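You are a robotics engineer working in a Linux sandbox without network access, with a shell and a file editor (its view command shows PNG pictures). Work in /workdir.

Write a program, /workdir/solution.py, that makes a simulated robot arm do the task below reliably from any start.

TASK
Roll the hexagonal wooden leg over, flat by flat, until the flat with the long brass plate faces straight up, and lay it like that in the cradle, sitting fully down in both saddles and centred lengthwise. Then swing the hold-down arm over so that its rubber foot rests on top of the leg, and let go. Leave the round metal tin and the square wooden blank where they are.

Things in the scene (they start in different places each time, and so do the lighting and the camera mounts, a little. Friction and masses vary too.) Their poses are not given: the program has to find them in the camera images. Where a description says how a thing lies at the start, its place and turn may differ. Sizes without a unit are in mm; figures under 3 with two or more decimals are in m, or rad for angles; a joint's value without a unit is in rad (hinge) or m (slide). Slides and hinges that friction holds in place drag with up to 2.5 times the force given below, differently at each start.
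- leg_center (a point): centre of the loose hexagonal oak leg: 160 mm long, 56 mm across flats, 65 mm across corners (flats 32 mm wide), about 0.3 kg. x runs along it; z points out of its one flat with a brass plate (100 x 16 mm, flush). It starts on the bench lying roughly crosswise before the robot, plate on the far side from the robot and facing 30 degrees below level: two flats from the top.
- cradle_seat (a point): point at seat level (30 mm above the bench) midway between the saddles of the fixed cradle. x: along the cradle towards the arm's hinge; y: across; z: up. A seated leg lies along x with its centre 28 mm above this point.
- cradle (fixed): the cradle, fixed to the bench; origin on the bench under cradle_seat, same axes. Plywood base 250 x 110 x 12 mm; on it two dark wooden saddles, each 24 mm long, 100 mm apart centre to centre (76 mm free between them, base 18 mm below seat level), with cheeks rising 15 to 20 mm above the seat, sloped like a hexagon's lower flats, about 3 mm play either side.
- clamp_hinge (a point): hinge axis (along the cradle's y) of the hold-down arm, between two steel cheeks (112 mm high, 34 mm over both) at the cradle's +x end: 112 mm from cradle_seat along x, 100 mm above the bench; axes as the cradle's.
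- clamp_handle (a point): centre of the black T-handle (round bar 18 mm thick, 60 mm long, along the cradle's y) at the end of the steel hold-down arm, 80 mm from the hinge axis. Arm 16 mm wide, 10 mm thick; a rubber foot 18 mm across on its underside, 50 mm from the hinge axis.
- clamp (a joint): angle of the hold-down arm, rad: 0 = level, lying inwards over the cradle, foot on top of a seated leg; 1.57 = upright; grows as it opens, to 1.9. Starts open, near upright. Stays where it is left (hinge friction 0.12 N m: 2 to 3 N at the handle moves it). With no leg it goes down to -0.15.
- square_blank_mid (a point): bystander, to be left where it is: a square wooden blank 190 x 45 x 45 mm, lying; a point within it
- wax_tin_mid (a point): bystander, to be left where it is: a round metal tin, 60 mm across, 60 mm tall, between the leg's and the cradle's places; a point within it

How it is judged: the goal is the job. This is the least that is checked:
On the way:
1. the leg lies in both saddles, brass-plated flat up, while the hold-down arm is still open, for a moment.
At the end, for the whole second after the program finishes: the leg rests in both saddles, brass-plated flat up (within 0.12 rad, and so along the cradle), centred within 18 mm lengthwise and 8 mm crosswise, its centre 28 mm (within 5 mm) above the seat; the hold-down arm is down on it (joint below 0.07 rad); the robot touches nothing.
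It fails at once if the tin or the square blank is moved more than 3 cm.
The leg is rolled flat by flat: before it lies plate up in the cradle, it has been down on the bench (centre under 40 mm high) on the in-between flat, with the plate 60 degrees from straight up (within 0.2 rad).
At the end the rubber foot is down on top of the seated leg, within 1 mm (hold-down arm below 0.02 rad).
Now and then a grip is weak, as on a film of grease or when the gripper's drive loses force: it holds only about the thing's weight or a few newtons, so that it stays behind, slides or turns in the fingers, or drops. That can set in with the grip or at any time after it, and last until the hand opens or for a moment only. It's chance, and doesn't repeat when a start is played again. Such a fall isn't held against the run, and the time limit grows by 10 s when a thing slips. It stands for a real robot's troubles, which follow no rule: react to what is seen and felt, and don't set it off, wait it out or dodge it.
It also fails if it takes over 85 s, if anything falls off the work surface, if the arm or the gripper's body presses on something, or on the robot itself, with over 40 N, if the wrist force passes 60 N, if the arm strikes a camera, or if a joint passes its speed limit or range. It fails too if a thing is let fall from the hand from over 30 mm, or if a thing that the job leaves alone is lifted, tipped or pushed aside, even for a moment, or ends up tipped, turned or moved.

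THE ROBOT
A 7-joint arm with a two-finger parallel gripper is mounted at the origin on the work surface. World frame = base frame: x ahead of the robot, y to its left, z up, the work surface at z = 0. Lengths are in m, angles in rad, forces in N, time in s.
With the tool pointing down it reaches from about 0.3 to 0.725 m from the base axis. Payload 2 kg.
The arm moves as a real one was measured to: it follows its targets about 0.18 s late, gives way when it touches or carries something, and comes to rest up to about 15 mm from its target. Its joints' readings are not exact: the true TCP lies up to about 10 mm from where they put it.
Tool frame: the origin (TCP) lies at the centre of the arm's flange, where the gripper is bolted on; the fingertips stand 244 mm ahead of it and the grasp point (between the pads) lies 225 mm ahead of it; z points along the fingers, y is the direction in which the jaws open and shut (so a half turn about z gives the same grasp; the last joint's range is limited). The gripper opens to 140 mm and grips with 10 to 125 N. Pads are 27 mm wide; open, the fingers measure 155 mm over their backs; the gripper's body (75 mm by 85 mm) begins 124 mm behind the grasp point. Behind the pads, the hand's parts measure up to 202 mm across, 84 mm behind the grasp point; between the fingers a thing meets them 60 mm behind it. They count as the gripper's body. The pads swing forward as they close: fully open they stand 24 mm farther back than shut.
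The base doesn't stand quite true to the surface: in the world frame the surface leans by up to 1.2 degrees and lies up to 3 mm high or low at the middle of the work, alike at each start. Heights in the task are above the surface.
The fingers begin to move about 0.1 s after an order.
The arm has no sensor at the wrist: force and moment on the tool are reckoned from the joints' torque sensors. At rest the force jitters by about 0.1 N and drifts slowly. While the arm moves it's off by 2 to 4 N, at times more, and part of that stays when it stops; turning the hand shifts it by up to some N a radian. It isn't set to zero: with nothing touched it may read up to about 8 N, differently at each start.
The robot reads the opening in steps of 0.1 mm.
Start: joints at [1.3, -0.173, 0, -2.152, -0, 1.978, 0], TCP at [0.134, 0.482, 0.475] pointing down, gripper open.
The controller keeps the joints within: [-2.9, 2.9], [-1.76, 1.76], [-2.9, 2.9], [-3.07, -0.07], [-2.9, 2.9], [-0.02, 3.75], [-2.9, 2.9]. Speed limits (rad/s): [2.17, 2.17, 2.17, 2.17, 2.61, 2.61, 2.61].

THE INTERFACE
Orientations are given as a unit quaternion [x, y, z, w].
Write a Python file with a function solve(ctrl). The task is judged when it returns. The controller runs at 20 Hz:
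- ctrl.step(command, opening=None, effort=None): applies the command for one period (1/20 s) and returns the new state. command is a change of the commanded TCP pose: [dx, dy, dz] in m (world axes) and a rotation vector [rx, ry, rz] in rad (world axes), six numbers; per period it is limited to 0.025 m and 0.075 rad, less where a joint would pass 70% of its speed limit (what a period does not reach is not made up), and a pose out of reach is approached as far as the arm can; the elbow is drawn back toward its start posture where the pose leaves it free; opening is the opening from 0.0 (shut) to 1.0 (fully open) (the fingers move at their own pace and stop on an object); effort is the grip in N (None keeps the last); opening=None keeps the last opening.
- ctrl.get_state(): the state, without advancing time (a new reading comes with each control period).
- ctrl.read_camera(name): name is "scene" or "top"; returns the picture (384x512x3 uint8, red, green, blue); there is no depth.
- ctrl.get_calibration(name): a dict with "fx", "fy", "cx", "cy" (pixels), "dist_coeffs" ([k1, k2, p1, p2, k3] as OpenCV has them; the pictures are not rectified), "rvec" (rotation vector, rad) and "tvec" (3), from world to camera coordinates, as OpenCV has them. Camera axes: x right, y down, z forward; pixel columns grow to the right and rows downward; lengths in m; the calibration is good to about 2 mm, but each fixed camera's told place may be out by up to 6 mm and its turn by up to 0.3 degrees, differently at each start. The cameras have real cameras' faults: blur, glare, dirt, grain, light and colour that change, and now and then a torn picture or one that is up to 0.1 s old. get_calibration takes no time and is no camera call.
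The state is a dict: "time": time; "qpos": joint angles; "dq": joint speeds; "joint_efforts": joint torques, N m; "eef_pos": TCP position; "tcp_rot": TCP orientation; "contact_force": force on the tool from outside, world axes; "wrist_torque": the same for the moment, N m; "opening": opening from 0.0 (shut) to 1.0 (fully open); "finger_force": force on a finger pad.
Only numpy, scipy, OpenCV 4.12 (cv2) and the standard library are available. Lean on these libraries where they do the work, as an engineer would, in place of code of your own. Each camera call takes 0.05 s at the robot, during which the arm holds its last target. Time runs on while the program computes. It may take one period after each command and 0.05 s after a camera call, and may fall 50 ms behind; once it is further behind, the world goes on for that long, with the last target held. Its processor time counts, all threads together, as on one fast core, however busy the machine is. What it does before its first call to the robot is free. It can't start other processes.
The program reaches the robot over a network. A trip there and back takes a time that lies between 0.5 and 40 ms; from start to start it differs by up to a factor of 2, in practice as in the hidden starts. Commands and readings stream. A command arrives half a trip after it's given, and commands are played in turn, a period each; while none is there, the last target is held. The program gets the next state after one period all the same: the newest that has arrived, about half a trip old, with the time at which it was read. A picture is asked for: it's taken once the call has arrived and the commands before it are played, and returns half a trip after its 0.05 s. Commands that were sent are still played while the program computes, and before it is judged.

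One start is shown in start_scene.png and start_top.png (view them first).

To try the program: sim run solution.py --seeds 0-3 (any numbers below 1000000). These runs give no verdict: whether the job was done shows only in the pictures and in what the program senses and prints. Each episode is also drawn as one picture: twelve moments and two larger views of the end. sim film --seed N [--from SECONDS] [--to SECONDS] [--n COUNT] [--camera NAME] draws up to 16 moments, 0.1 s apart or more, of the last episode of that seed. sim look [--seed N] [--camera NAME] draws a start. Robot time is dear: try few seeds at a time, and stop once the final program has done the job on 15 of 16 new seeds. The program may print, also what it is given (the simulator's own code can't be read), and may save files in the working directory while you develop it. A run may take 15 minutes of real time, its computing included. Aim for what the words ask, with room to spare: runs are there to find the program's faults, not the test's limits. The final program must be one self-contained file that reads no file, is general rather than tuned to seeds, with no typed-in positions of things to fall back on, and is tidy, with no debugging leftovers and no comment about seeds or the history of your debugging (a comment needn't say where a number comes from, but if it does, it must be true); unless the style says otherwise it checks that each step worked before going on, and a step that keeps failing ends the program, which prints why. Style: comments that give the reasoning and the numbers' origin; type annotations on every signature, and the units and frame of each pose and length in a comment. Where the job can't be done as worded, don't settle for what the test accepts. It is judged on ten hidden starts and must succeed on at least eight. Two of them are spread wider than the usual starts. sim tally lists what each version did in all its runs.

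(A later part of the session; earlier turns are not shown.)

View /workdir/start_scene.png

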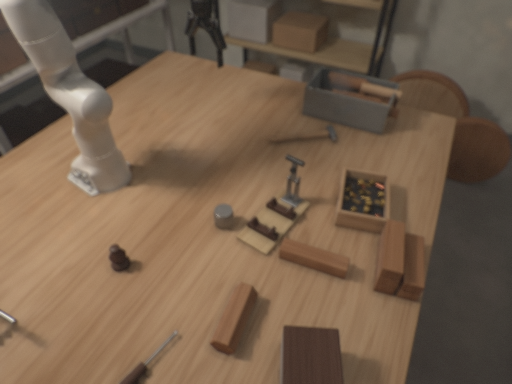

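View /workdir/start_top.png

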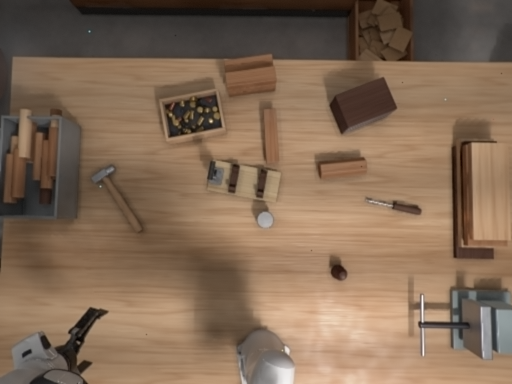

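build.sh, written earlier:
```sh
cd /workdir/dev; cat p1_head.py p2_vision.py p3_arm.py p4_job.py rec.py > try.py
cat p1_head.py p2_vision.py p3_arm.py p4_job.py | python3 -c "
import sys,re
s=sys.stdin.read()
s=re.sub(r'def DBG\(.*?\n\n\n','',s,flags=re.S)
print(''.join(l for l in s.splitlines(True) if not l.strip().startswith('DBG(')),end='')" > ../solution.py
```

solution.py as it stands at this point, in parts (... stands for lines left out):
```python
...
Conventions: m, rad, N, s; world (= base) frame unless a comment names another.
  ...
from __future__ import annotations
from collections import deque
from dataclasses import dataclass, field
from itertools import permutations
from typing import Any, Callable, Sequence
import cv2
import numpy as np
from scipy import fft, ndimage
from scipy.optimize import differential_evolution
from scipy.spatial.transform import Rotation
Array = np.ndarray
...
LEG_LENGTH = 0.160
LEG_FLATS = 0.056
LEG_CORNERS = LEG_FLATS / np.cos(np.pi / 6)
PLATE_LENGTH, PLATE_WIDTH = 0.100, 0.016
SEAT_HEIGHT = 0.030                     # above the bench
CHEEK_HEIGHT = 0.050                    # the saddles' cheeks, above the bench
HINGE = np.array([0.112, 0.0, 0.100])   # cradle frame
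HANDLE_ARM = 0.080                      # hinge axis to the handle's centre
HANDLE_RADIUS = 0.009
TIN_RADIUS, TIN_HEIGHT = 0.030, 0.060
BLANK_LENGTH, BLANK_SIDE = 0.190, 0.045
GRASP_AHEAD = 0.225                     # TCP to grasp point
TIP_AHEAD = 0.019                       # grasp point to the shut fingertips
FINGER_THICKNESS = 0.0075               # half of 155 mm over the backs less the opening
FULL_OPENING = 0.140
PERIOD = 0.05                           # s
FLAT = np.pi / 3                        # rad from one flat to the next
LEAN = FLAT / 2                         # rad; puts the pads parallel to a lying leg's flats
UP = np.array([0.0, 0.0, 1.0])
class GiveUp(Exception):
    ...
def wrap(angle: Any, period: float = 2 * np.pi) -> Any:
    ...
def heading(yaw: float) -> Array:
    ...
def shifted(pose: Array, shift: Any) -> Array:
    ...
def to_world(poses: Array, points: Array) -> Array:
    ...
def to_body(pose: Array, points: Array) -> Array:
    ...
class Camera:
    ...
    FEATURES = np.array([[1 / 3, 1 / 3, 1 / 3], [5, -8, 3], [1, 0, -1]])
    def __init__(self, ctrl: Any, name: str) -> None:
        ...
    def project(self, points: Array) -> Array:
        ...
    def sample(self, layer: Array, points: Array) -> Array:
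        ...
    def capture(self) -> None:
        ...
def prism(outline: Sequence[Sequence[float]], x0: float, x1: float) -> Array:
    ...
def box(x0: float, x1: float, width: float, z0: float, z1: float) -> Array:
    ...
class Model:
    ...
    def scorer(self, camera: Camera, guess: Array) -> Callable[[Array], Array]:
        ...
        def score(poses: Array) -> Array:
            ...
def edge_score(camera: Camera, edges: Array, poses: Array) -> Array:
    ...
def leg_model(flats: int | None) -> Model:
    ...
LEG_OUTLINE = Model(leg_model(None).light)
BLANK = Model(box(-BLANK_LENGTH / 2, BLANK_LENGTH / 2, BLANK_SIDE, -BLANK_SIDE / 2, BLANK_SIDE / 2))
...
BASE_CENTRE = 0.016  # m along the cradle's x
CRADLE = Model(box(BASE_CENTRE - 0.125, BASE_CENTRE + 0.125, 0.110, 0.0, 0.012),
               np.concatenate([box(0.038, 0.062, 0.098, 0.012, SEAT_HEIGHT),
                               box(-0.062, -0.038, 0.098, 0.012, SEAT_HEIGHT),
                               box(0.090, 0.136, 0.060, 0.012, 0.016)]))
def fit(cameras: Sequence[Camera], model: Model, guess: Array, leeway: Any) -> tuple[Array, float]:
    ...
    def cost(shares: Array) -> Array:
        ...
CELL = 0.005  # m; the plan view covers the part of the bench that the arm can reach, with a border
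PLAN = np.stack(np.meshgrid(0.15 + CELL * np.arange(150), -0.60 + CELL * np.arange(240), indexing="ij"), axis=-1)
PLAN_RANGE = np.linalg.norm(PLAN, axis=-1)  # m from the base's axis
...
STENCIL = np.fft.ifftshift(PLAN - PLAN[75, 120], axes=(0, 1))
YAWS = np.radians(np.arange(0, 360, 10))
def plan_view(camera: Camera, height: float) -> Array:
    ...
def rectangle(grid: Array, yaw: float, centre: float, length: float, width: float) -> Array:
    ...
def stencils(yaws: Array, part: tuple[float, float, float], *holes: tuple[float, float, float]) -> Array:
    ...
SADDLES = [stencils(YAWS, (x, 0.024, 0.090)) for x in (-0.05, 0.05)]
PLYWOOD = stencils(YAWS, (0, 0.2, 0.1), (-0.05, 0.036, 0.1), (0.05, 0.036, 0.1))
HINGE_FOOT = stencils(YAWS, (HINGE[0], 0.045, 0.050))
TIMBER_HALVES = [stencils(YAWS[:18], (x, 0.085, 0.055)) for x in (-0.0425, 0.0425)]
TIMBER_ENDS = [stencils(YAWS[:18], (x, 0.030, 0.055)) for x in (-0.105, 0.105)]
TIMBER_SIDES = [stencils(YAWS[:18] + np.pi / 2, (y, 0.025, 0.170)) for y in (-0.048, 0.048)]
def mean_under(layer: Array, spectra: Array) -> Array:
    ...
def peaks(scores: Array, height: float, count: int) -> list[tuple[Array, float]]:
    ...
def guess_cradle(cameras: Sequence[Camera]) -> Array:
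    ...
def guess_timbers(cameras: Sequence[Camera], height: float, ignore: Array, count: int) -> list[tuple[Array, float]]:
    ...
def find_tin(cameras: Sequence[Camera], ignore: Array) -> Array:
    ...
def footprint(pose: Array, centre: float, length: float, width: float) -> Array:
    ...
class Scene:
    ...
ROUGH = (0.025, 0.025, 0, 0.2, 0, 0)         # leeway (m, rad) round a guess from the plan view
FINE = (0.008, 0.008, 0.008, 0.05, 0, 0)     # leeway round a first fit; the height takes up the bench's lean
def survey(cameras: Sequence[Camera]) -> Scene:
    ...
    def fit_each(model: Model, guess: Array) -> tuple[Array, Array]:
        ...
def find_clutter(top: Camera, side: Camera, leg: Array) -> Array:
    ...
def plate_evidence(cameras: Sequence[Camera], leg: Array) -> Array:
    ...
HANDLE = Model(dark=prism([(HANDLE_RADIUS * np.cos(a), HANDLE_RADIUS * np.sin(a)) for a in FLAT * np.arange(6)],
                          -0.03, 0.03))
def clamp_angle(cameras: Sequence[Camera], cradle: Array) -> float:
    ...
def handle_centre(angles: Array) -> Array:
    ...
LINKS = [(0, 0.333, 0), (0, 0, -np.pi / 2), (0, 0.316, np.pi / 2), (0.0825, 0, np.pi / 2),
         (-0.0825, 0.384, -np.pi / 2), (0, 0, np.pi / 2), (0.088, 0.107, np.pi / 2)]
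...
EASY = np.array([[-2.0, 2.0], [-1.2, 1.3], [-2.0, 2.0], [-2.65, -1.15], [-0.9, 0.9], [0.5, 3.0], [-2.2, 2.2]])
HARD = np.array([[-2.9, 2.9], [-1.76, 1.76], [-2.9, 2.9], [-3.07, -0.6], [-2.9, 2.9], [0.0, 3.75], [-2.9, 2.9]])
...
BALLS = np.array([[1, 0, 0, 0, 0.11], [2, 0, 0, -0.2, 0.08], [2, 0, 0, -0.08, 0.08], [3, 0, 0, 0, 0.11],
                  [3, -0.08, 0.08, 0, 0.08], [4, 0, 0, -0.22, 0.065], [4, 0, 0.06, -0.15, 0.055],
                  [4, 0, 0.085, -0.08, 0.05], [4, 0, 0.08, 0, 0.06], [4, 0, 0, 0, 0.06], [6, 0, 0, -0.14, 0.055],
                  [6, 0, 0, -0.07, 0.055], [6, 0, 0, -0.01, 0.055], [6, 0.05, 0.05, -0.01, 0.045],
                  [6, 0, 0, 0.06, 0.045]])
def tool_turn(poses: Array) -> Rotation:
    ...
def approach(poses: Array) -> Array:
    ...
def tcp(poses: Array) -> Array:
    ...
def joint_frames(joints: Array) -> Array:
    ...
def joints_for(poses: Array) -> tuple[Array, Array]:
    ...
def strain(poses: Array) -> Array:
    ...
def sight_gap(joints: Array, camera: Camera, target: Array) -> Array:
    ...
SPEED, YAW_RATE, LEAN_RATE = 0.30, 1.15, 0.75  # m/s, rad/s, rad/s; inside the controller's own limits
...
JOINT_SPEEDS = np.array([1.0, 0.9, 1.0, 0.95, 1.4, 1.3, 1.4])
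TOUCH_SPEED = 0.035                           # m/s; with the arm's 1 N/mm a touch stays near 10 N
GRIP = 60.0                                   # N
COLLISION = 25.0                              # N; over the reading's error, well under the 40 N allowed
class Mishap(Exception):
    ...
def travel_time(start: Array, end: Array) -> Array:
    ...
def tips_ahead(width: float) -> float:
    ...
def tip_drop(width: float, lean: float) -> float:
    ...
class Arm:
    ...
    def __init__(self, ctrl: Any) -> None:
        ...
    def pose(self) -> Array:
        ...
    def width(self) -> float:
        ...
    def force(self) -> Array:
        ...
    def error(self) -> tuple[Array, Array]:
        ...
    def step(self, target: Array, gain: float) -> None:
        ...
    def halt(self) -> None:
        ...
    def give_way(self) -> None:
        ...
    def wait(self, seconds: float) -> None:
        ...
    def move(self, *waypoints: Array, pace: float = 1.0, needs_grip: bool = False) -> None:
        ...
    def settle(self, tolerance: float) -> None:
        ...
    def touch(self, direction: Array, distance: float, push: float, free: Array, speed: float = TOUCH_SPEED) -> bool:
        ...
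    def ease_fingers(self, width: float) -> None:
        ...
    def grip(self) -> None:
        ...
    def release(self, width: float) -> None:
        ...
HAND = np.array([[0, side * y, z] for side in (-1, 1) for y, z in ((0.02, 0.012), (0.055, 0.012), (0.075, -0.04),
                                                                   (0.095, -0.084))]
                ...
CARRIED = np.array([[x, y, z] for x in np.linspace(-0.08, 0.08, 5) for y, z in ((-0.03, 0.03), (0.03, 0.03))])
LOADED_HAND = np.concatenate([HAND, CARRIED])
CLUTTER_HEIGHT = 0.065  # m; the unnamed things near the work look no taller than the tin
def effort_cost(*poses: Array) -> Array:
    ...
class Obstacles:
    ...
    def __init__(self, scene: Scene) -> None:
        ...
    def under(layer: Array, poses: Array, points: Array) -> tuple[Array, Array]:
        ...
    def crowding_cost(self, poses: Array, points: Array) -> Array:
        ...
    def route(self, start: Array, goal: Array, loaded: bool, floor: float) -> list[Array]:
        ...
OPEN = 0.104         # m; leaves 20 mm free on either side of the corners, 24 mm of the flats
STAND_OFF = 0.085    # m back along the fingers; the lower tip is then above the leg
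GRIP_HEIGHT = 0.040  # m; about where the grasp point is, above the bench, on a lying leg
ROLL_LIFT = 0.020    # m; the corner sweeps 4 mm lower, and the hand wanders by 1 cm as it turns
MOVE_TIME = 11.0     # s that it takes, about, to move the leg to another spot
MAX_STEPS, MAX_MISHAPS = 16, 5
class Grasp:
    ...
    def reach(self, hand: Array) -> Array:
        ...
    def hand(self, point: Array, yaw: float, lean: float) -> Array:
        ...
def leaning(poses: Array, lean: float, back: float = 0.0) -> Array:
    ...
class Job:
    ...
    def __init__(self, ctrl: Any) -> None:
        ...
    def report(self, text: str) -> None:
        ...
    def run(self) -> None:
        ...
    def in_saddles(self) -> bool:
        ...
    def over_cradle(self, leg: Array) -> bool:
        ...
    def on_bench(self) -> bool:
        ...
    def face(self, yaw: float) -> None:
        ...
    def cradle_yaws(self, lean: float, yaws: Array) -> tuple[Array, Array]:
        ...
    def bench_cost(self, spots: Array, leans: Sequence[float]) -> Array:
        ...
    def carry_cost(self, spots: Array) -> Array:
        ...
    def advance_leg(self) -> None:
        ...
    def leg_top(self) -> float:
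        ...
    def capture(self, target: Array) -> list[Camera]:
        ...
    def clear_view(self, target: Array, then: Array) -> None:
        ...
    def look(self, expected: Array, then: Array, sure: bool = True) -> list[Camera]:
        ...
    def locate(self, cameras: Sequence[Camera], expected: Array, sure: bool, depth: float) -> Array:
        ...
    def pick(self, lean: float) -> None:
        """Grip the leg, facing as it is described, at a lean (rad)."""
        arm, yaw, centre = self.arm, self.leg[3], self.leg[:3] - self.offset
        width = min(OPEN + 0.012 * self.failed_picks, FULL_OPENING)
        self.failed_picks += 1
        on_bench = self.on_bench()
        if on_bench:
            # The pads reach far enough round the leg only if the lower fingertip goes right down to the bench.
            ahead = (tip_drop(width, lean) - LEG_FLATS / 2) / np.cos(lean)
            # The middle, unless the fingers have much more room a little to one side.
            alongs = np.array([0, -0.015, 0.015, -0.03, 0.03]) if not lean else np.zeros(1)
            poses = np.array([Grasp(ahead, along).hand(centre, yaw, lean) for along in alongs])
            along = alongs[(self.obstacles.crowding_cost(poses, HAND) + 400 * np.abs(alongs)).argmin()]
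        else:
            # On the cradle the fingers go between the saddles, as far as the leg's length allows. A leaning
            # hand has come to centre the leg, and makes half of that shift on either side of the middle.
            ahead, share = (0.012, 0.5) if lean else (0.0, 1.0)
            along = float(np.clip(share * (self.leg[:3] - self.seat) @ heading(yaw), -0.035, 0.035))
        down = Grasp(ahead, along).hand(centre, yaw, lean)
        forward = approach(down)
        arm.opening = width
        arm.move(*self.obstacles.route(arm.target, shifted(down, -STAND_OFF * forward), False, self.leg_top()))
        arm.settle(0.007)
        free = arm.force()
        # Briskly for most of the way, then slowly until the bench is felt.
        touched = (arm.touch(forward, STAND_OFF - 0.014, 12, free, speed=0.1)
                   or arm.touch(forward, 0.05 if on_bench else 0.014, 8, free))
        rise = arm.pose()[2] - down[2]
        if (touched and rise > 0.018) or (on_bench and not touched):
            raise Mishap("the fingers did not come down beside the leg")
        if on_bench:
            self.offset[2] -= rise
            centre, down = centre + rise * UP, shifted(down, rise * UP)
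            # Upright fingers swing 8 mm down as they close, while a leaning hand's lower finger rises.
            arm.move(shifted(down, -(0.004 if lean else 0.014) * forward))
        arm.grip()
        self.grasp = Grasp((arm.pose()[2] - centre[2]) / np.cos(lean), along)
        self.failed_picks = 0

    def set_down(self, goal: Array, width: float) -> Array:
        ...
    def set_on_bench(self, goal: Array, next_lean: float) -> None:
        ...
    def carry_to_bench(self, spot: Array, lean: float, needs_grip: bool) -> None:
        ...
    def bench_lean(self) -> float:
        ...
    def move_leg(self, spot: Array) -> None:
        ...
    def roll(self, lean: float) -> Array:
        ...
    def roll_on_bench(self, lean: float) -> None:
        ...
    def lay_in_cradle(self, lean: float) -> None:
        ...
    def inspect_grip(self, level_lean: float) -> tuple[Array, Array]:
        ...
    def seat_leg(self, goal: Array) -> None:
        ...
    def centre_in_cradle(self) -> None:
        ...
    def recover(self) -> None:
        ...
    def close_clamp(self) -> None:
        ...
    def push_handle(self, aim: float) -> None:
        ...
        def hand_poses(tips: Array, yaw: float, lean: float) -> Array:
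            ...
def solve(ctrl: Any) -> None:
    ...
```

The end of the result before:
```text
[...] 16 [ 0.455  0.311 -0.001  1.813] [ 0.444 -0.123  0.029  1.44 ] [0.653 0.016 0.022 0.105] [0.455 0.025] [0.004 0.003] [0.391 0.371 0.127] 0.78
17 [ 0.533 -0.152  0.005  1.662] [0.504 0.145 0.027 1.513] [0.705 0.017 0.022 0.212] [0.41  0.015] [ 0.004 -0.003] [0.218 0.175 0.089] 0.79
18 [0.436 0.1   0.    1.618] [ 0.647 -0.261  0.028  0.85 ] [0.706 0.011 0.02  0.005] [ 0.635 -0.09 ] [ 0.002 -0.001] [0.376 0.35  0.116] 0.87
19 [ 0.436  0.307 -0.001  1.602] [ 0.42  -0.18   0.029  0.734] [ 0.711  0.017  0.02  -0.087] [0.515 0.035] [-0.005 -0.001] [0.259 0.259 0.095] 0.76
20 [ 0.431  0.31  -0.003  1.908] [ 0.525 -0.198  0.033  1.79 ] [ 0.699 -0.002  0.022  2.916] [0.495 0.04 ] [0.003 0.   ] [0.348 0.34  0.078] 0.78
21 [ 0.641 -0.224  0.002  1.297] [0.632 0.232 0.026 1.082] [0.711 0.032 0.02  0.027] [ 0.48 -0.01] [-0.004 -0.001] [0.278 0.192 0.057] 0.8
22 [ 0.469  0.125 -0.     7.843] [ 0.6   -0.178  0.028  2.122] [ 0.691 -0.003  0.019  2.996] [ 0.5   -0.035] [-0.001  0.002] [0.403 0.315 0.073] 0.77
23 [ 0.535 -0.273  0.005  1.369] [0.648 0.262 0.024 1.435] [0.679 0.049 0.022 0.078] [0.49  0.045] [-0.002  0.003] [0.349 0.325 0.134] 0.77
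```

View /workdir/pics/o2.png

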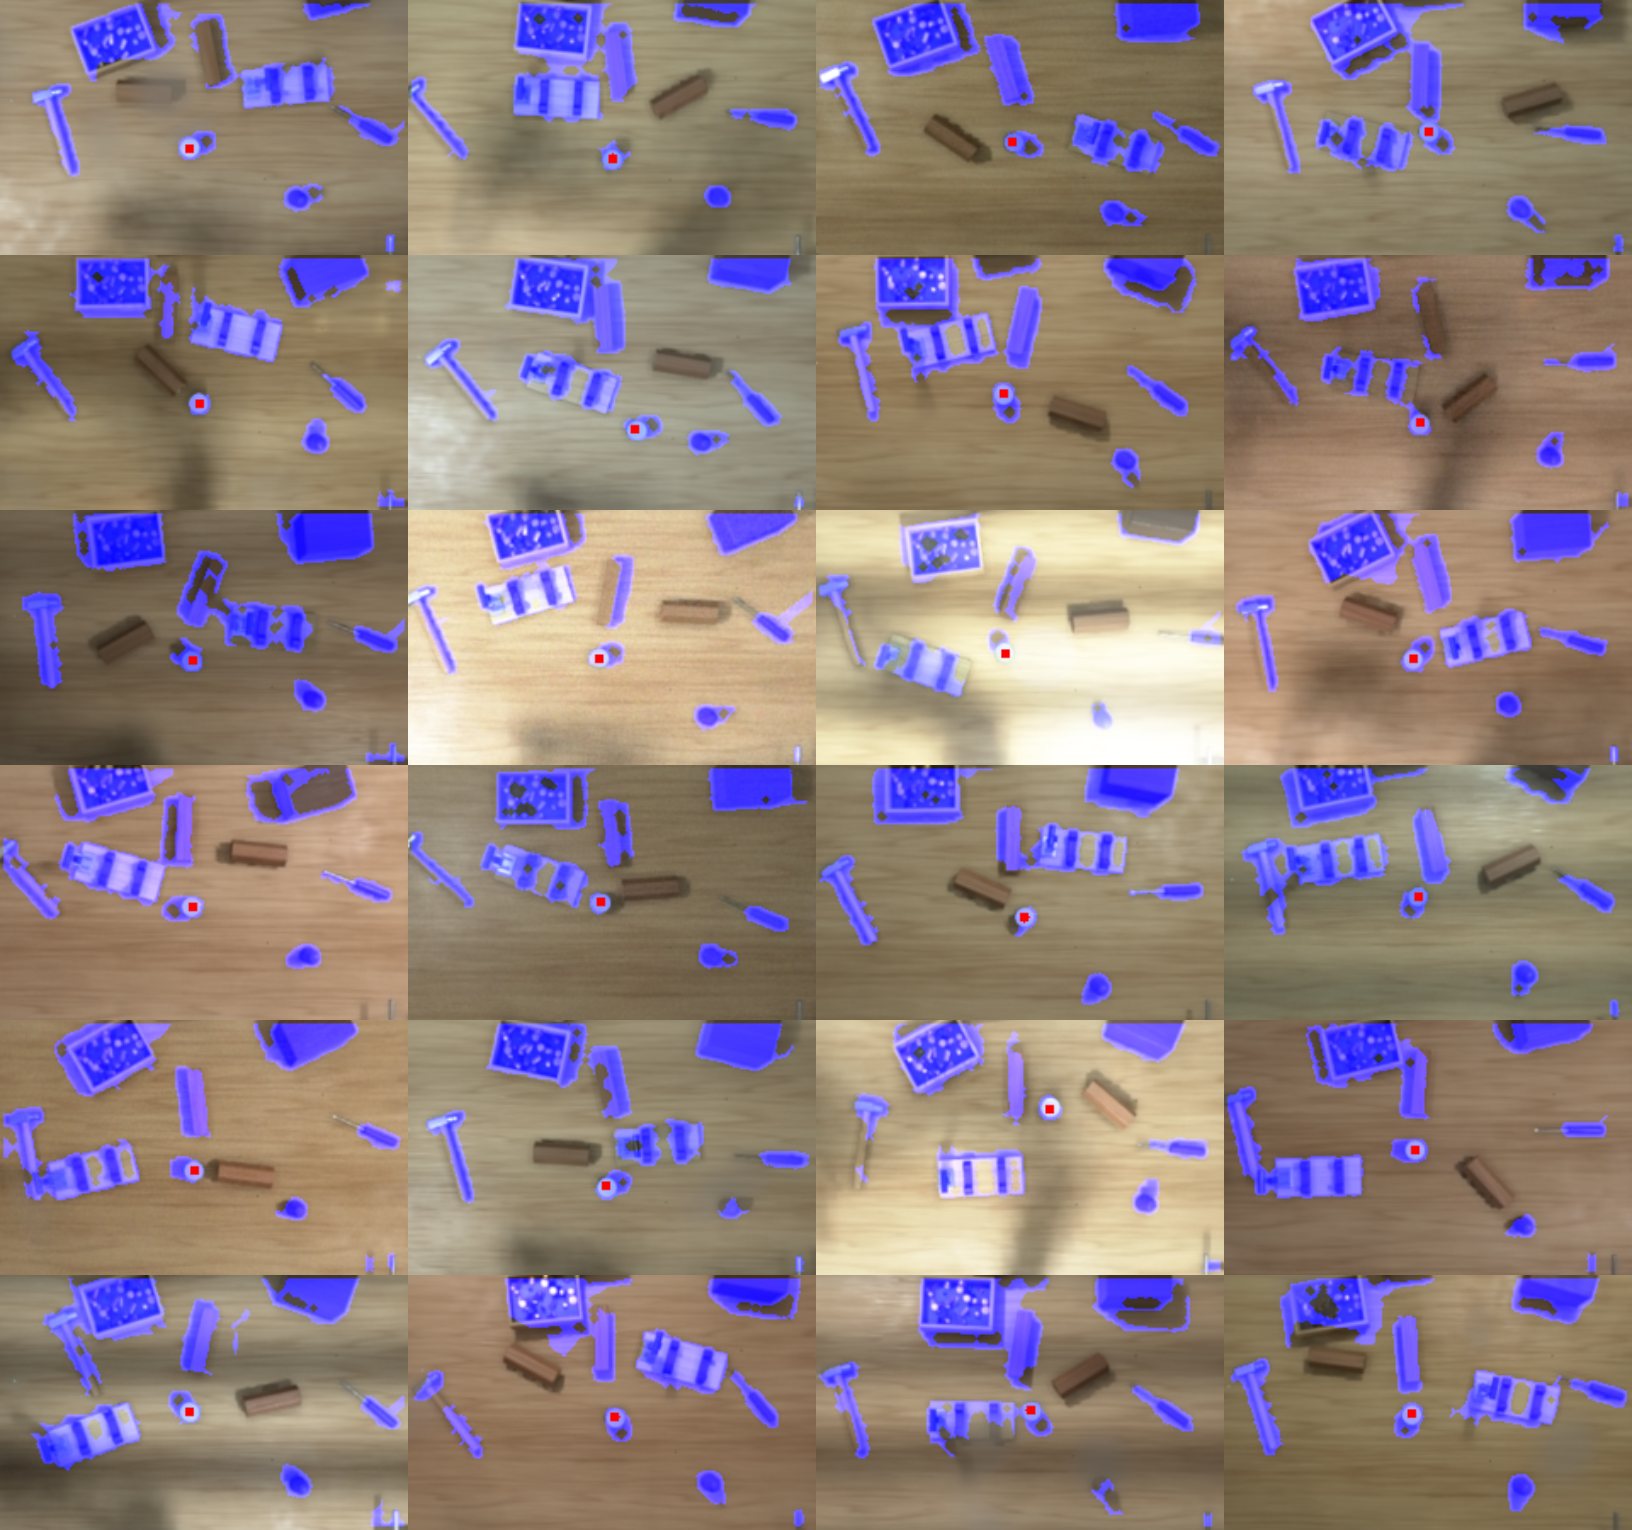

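```bash
cd /workdir; sed -n 1035p solution.py; python3 - <<'EOF'
s=open('/workdir/dev/p4_job.py').read()
a='''            # On the cradle the fingers go between the saddles, as far as the leg's length allows. A leaning
'''
import re
for l in s.splitlines():
    if len(l)>120 and 'DBG' not in l: print(repr(l))
EOF
```

```text
        self.report(f"the leg lies ({x:.0f}, {y:.0f}, {z:.0f}) mm off its seat, plate {60 * abs(self.flats)} deg from up")
'        self.report(f"the leg lies ({x:.0f}, {y:.0f}, {z:.0f}) mm off its seat, plate {60 * abs(self.flats)} deg from up")'
```

```bash
cd /workdir; python3 - <<'EOF'
s=open('/workdir/dev/p4_job.py').read()
s=s.replace('''        self.report(f"the leg lies ({x:.0f}, {y:.0f}, {z:.0f}) mm off its seat, plate {60 * abs(self.flats)} deg from up")''','''        self.report(f"the leg lies ({x:.0f}, {y:.0f}, {z:.0f}) mm from its seat, "
                    f"its plate {60 * abs(self.flats)} degrees from up")''')
open('/workdir/dev/p4_job.py','w').write(s)
EOF
sh dev/build.sh; md5sum solution.py; sim run solution.py --seeds 100-103 2>&1 | tee dev/final_a.log; sim tally | tail -2
```

```text
4cc351cd897c5c13daddc7cc9075f0e8  solution.py
seed 100: ran (50.18 s, 1.92 s of it while the program computed)
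  peaks (forces smoothed over 0.04 s; joint_speed as a share of its limit): {'wrist_N': 15.69, 'joint_speed': 0.54}
  printed:
      0.0 s  moving the leg to where it can be rolled
     12.5 s  the leg lies (360, -32, -34) mm from its seat, its plate 120 degrees from up
     12.5 s  rolling the leg by one flat
     22.9 s  the leg lies (359, -27, -34) mm from its seat, its plate 60 degrees from up
     22.9 s  rolling the last flat and taking the leg to the cradle
     39.4 s  the leg lies (1, 1, -2) mm from its seat, its plate 0 degrees from up
     39.4 s  closing the clamp
     46.2 s  the push stalled -2 mm from the height of the closed handle
     48.2 s  the leg lies (1, 0, -6) mm from its seat, its plate 0 degrees from up
     48.2 s  the hold-down arm is seen at -0.05 rad
     48.2 s  done
seed 101: ran (50.63 s, 1.93 s of it while the program computed)
  peaks (forces smoothed over 0.04 s; joint_speed as a share of its limit): {'wrist_N': 15.13, 'joint_speed': 0.56}
  printed:
      0.0 s  moving the leg to where it can be rolled
     13.3 s  the leg lies (69, 229, -35) mm from its seat, its plate 120 degrees from up
     13.3 s  rolling the leg by one flat
     24.6 s  the leg lies (62, 227, -35) mm from its seat, its plate 60 degrees from up
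     24.6 s  rolling the last flat and taking the leg to the cradle
     39.6 s  the leg lies (-3, -2, -2) mm from its seat, its plate 0 degrees from up
     39.6 s  closing the clamp
     46.6 s  the push stalled -2 mm from the height of the closed handle
     48.6 s  the leg lies (-3, -2, -1) mm from its seat, its plate 0 degrees from up
     48.6 s  the hold-down arm is seen at -0.00 rad
     48.6 s  done
seed 102: ran (51.73 s, 1.94 s of it while the program computed)
  peaks (forces smoothed over 0.04 s; joint_speed as a share of its limit): {'wrist_N': 16.25, 'joint_speed': 0.55}
  printed:
      0.0 s  moving the leg to where it can be rolled
     12.7 s  the leg lies (467, 113, -37) mm from its seat, its plate 120 degrees from up
     12.7 s  rolling the leg by one flat
     23.4 s  the leg lies (464, 114, -38) mm from its seat, its plate 60 degrees from up
     23.4 s  rolling the last flat and taking the leg to the cradle
     40.1 s  the leg lies (1, 3, -3) mm from its seat, its plate 0 degrees from up
     40.1 s  closing the clamp
     47.4 s  the push stalled -4 mm from the height of the closed handle
     49.7 s  the leg lies (0, 3, -3) mm from its seat, its plate 0 degrees from up
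     49.7 s  the hold-down arm is seen at -0.03 rad
     49.7 s  done
seed 103: ran (2.15 s, 0.5 s of it while the program computed)
  peaks (forces smoothed over 0.04 s; joint_speed as a share of its limit): {'wrist_N': 0.08, 'joint_speed': 0.0}
  printed:
    Giving up: the cradle, the leg and the blank were not all recognised
seed 100 drawn, picture: /workdir/pics/film_51_100.png
seed 101 drawn, picture: /workdir/pics/film_51_101.png
seed 102 drawn, picture: /workdir/pics/film_51_102.png
4 run
version 16, dev/inj_F.py: 1 runs, on seeds 18; peak wrist force 22 N, highest fall 22 mm, largest shift of a thing to be left alone 0 mm
version 17, solution.py as it stands: 4 runs, on seeds 100-103; peak wrist force 16 N, highest fall 0 mm, largest shift of a thing to be left alone 0 mm
```

View /workdir/pics/film_51_100.png

```bash
cd /workdir; cat dev/cap.py dev/common.py; ls pics | grep 103
```

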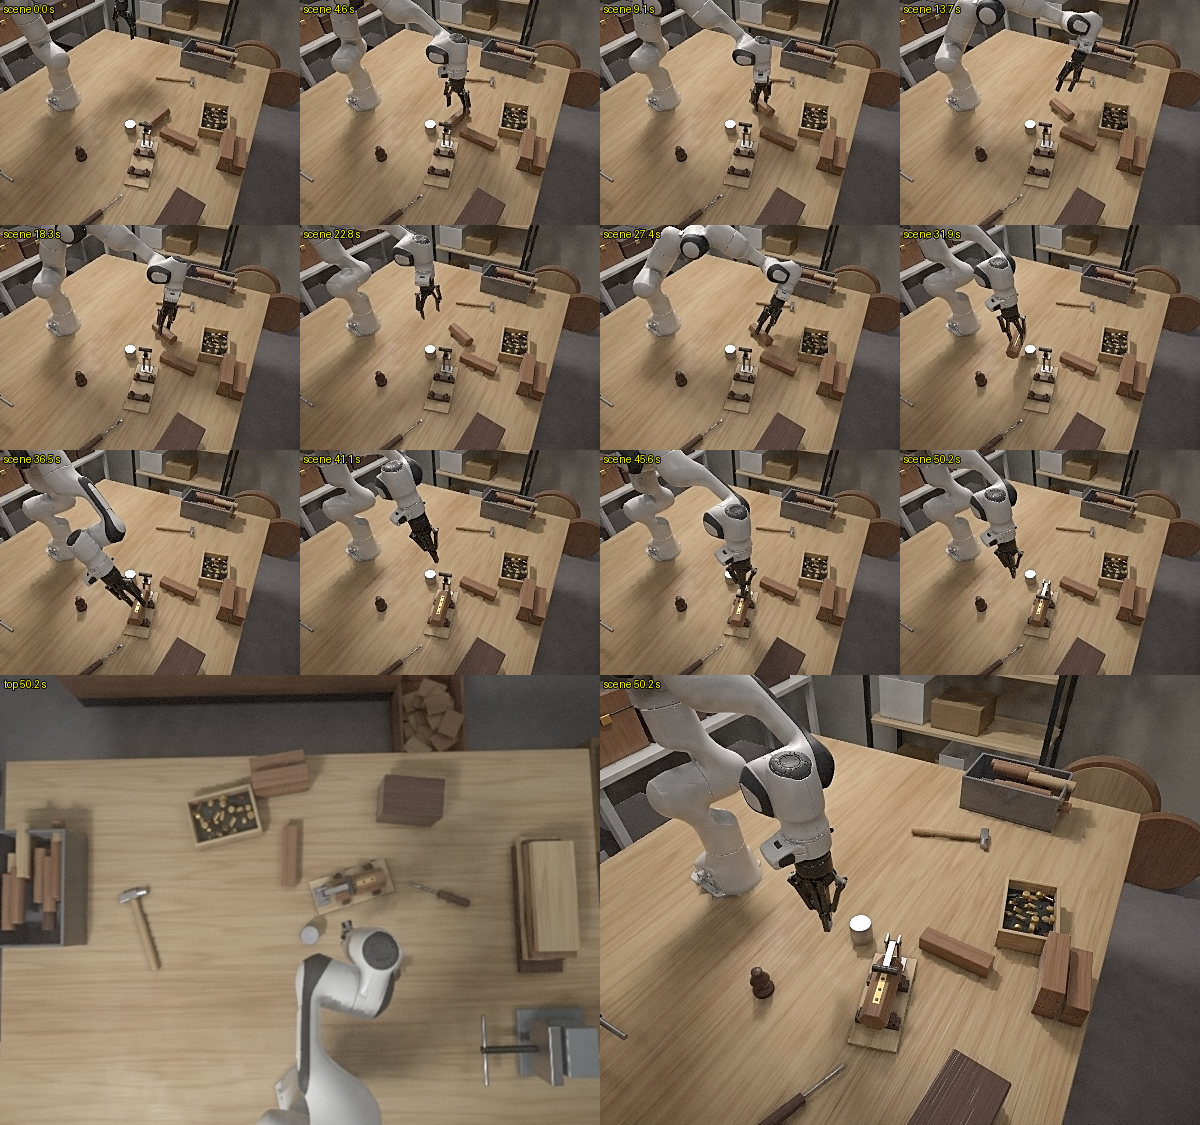

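```text
import numpy as np, pickle, os, glob
def solve(ctrl):
    d={'cal':{n:ctrl.get_calibration(n) for n in('top','scene')},'top':[],'scene':[]}
    for i in range(5):
        for n in('top','scene'): d[n].append(ctrl.read_camera(n))
    d['state']=ctrl.get_state()
    k=len(glob.glob('/workdir/data/cap_*.pkl'))
    import time
    pickle.dump(d,open('data/cap_%d.pkl'%int(time.time()*1000),'wb'))
import pickle,glob,numpy as np,cv2
def load():
    return [pickle.load(open(f,'rb')) for f in sorted(glob.glob('/workdir/data/cap_*.pkl'))]
def K(c): return np.array([[c['fx'],0,c['cx']],[0,c['fy'],c['cy']],[0,0,1]])
def proj(c,P): return cv2.projectPoints(np.asarray(P,float).reshape(-1,3),c['rvec'],c['tvec'],K(c),c['dist_coeffs'])[0].reshape(-1,2)
def ortho(img,c,z=0.02,x=(0.25,0.9),y=(-0.45,0.45),res=0.0015):
    xs=np.arange(x[1],x[0],-res); ys=np.arange(y[1],y[0],-res)
    X,Y=np.meshgrid(xs,ys,indexing='ij')
    uv=proj(c,np.stack([X,Y,X*0+z],-1)).reshape(*X.shape,2).astype(np.float32)
    return cv2.remap(img,uv[...,0],uv[...,1],cv2.INTER_CUBIC)
def save(p,img): cv2.imwrite(p,np.ascontiguousarray(img[...,::-1]))
def grid(ims,n):
    ims=list(ims)
    while len(ims)%n: ims.append(ims[0]*0)
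    return np.vstack([np.hstack(ims[i:i+n]) for i in range(0,len(ims),n)])
```

```bash
cd /workdir; sim run dev/cap.py --seeds 103 | tail -2; sim run dev/cap.py --seeds 200-215 | tail -1; ls data/cap_* | wc -l; cd dev; cat > t9.py <<'EOF'
from common import *
import sys,time,t1
import _v
from _v import *
D=load(); ims=[]
f0=_v.fit; log=[]
def f(c,m,g,l):
    o=f0(c,m,g,l); log.append(('C' if m is CRADLE else 'B' if m is BLANK else 'L',len(c),o)); return o
_v.fit=f
for i in range(int(sys.argv[1]),int(sys.argv[2])):
    d=D[i]; log.clear()
    cams=[Camera(t1.Fake(d),n) for n in('top','scene')]
    for c in cams:c.capture()
    try: s=survey(cams); it=[(CRADLE,s.cradle),(LEG_OUTLINE,s.leg),(BLANK,s.blank)]
    except GiveUp: s=None; it=[]
    print(i,s and np.r_[s.cradle[:4],s.leg[:4]],' '.join(f"{k}{o[1]:.2f}" for k,n,o in log if n==1),'|',' '.join(f"{k}{o[1]:.2f}" for k,n,o in log if n==2))
    if s is None: print([(k,o[0][[0,1,3]]) for k,n,o in log])
    for c in cams:
        im=t1.draw(c,d[c.name][0],it,np.array([.56,0,0]),2,(230,130) if c.name=='top' else (190,130+0))
        if c.name=='scene': im=t1.draw(c,d[c.name][0],it,np.array([.56,-.03,0]),1,(260,260))
        if s: 
            o=c.project(np.array([.56,0,0]) if c.name=='top' else np.array([.56,-.03,0])).round()-(np.array((230,130)) if c.name=='top' else np.array((260,260)))//2
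            cv2.circle(im,tuple(map(int,(c.project(np.r_[s.tin,.06])-o)*(2 if c.name=='top' else 1))),3,(255,0,0),-1)
        ims.append(im)
save('/workdir/pics/o1.png',grid([np.hstack(ims[k:k+2]) for k in range(0,len(ims),2)],3))
EOF
python3 t9.py 24 41
```

View /workdir/pics/o1.png

```text
  peaks (forces smoothed over 0.04 s; joint_speed as a share of its limit): {'wrist_N': 0.08, 'joint_speed': 0.0}
1 run
16 run
40
24 [ 0.625 -0.128 -0.007  2.057  0.504 -0.107  0.027  2.231] C0.50 C0.35 C0.39 C0.25 L1.50 L1.26 L0.66 L1.21 L0.63 L0.71 B1.30 B1.12 B1.20 B1.52 B0.68 B0.62 | C0.38 L1.39 B1.35
25 [ 0.488 -0.195  0.007  1.479  0.559  0.108  0.027  1.479] C1.91 C1.61 C1.39 C1.17 L1.58 L1.77 L0.87 L1.41 L0.52 L0.30 B1.41 B1.09 B1.34 B1.63 B0.55 B0.26 | C1.71 L1.68 B1.49
26 [ 0.597 -0.263  0.004  1.596  0.592  0.092  0.027  1.31 ] C1.32 C1.37 C1.15 C1.05 L1.51 L1.61 L1.25 L1.62 L0.48 L0.64 B1.42 B1.06 B1.61 B1.63 B0.56 B0.62 | C1.30 L1.57 B1.62
27 [ 0.565 -0.284  0.007  1.52   0.644  0.24   0.025  1.359] C1.30 C1.10 C1.05 C0.74 L1.36 L1.13 L1.01 L1.32 L0.54 L0.26 B1.19 B0.75 B1.45 B1.63 B0.66 B0.21 | C1.06 L1.25 B1.55
28 [ 0.538 -0.175  0.003  1.808  0.436  0.083  0.022  1.272] C1.49 C1.03 C1.11 C0.63 L0.87 L0.84 L1.50 L0.83 L0.42 L0.50 B1.47 B1.08 B1.49 B0.64 B0.43 B0.51 | C1.20 L1.12 B1.24
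29 [ 0.656 -0.266  0.     1.285  0.551  0.071  0.027  1.183] C1.44 C1.57 C1.10 C0.98 L1.16 L1.20 L0.93 L1.18 L0.22 L0.31 B1.28 B0.84 B1.44 B1.45 B0.25 B0.35 | C1.51 L1.18 B1.43
30 [ 0.527 -0.281  0.008  1.405  0.607  0.273  0.026  1.306] C1.57 C1.40 C1.25 C0.93 L1.25 L1.10 L0.58 L1.49 L0.29 L0.41 B1.62 B1.49 B0.68 B0.99 B0.30 B0.50 | C1.42 L0.98 B1.56
31 [ 0.581 -0.305  0.007  1.416  0.427  0.253  0.026  1.42 ] C1.84 C1.43 C1.53 C1.01 L1.18 L1.43 L0.93 L1.20 L0.39 L0.05 B1.28 B1.01 B1.47 B1.80 B0.35 B0.05 | C1.58 L1.30 B1.62
32 [ 0.601 -0.158  0.004  1.822  0.683  0.195  0.028  1.553] C1.21 C1.37 C0.87 C1.01 L1.28 L1.55 L0.89 L1.64 L0.23 L0.65 B1.21 B1.23 B1.35 B1.90 B0.23 B0.64 | C1.29 L1.41 B1.62
33 [ 0.625 -0.093 -0.002  1.88   0.511  0.314  0.028  1.652] C1.14 C1.18 C0.85 C0.89 L1.30 L1.54 L1.17 L1.28 L0.43 L0.46 B1.28 B1.15 B1.52 B1.67 B0.44 B0.42 | C1.16 L1.43 B1.60
34 [ 0.565  0.256 -0.001  1.722  0.525 -0.283  0.036  0.882] C1.50 C0.69 C1.16 C0.51 L1.09 L0.75 L0.75 L0.36 L0.50 L0.11 B0.96 B0.60 B1.17 B0.24 B0.62 B0.11 | C1.07 L0.70 B0.63
35 [ 0.486 -0.286  0.006  1.611  0.526  0.274  0.027  1.816] C1.09 C1.46 C0.77 C1.01 L1.11 L1.47 L0.94 L1.80 L0.32 L0.26 B1.12 B1.15 B1.36 B2.16 B0.40 B0.29 | C1.22 L1.29 B1.76
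36 [ 0.542  0.274 -0.003  1.659  0.473 -0.201  0.032  1.471] C1.95 C1.57 C1.13 C1.17 L1.42 L1.08 L0.68 L0.96 L0.22 L0.44 B1.13 B0.61 B1.20 B1.41 B0.28 B0.51 | C1.77 L1.23 B1.30
37 [ 0.457 -0.071  0.004  1.228  0.584  0.205  0.027  1.898] C1.46 C1.28 C1.09 C0.90 L0.65 L0.85 L1.15 L0.94 L0.29 L0.28 B0.99 B1.02 B1.08 B0.66 B0.34 B0.32 | C1.35 L1.05 B1.01
38 [ 0.569  0.189 -0.002  1.281  0.6   -0.136  0.029  1.334] C1.76 C1.24 C1.12 C0.91 L1.48 L1.52 L1.02 L1.36 L0.18 L0.35 B1.61 B1.04 B1.67 B1.69 B0.19 B0.40 | C1.50 L1.49 B1.68
39 [ 0.598 -0.284  0.003  1.625  0.628  0.273  0.027  2.052] C1.19 C0.98 C0.83 C0.62 L1.01 L0.89 L0.98 L0.61 L0.22 L0.32 B0.88 B0.64 B1.05 B0.99 B0.29 B0.37 | C1.06 L0.94 B1.02
Traceback (most recent call last):
  File "/workdir/dev/t9.py", line 11, in <module>
    d=D[i]; log.clear()
      ~^^^
IndexError: list index out of range
```

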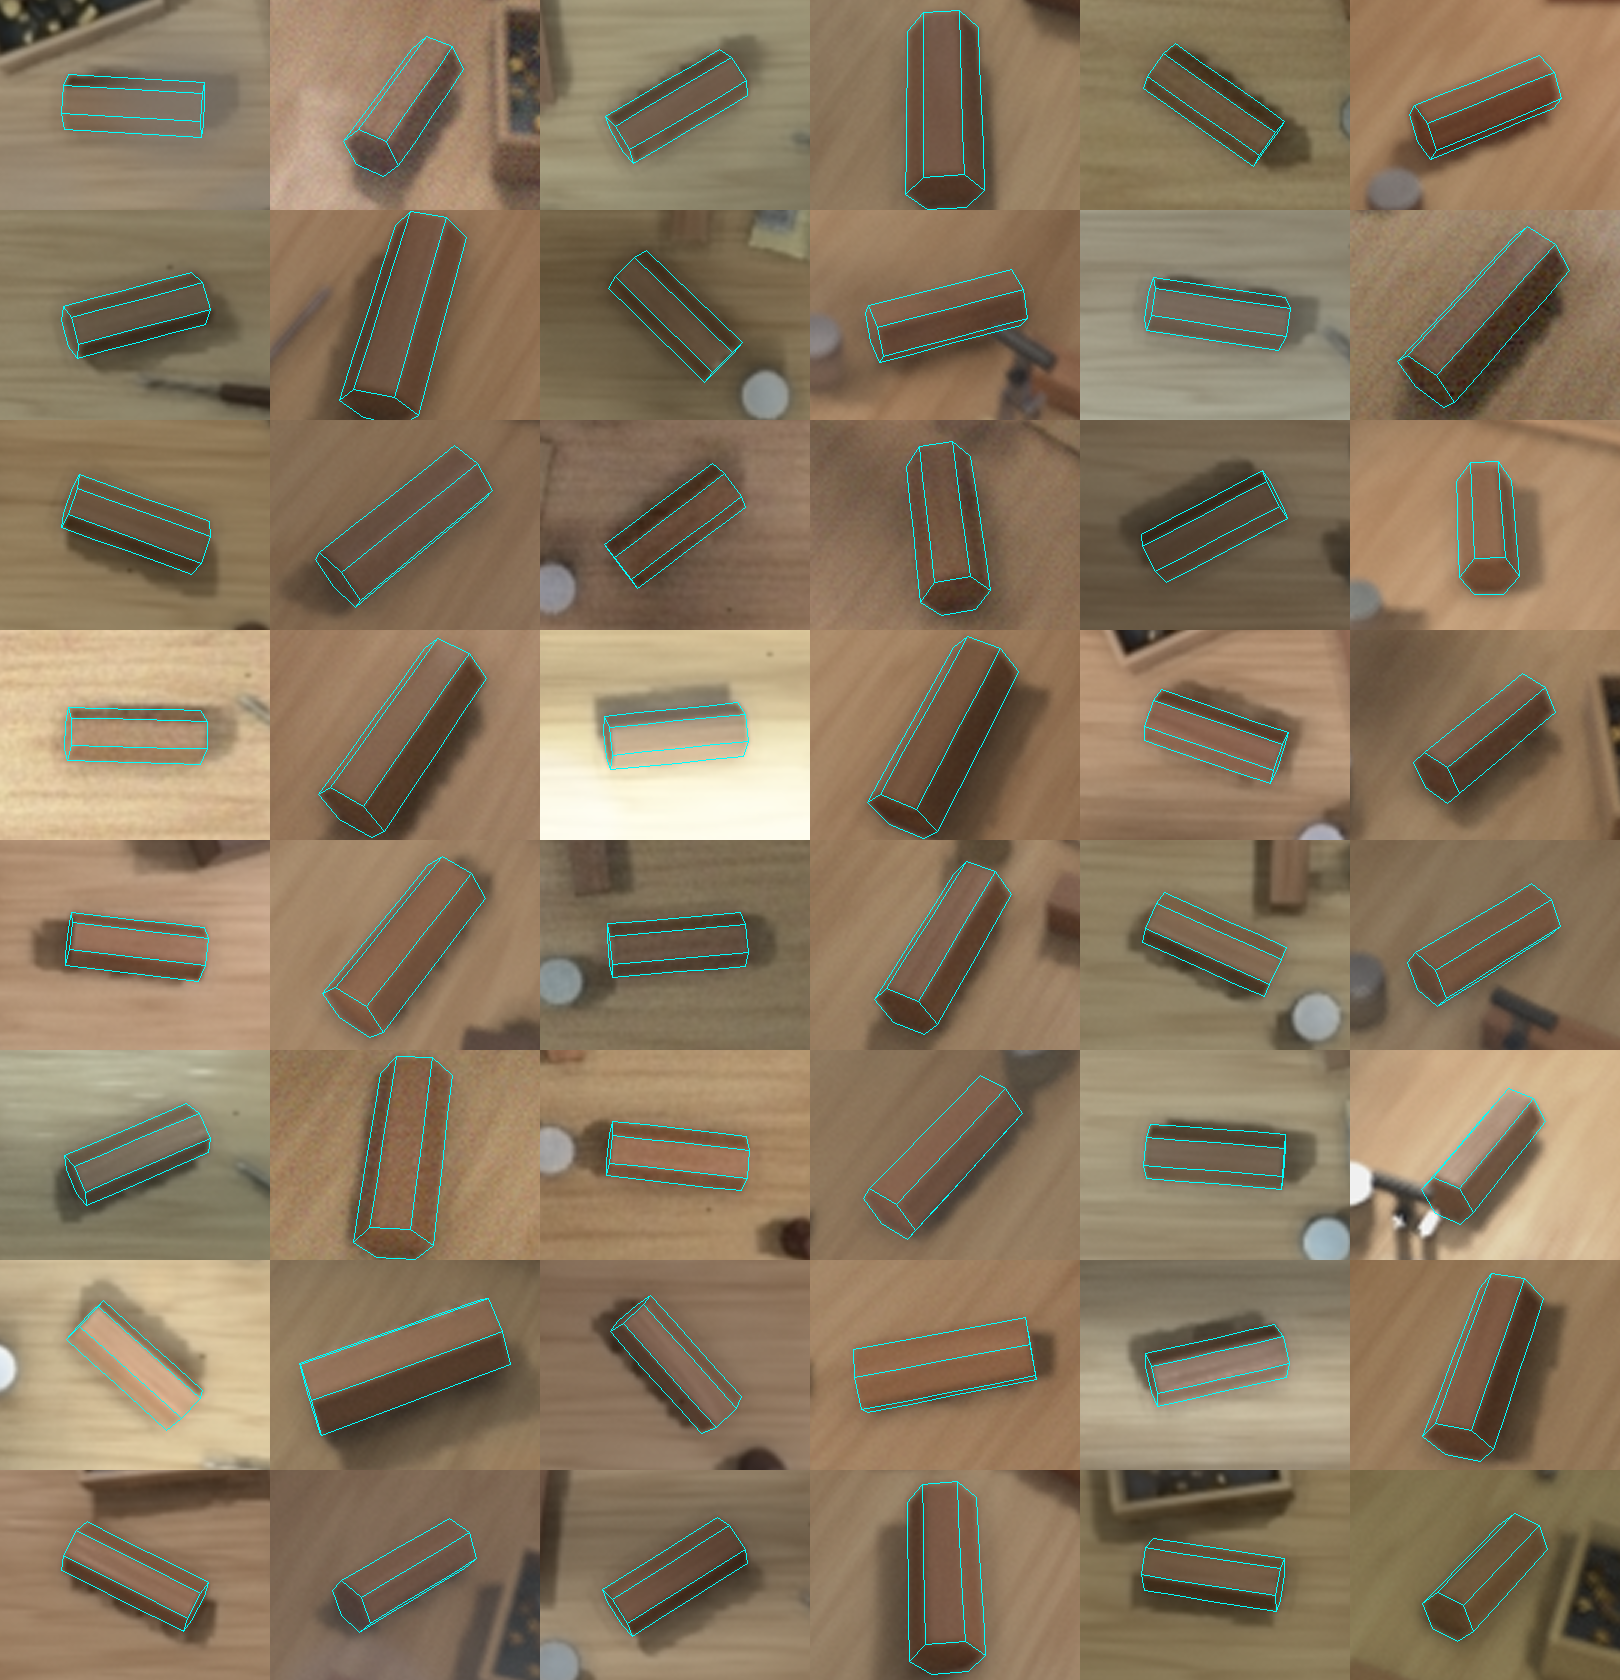

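```bash
cd /workdir/dev; python3 t9.py 24 40 >/dev/null
```

View /workdir/pics/o1.png

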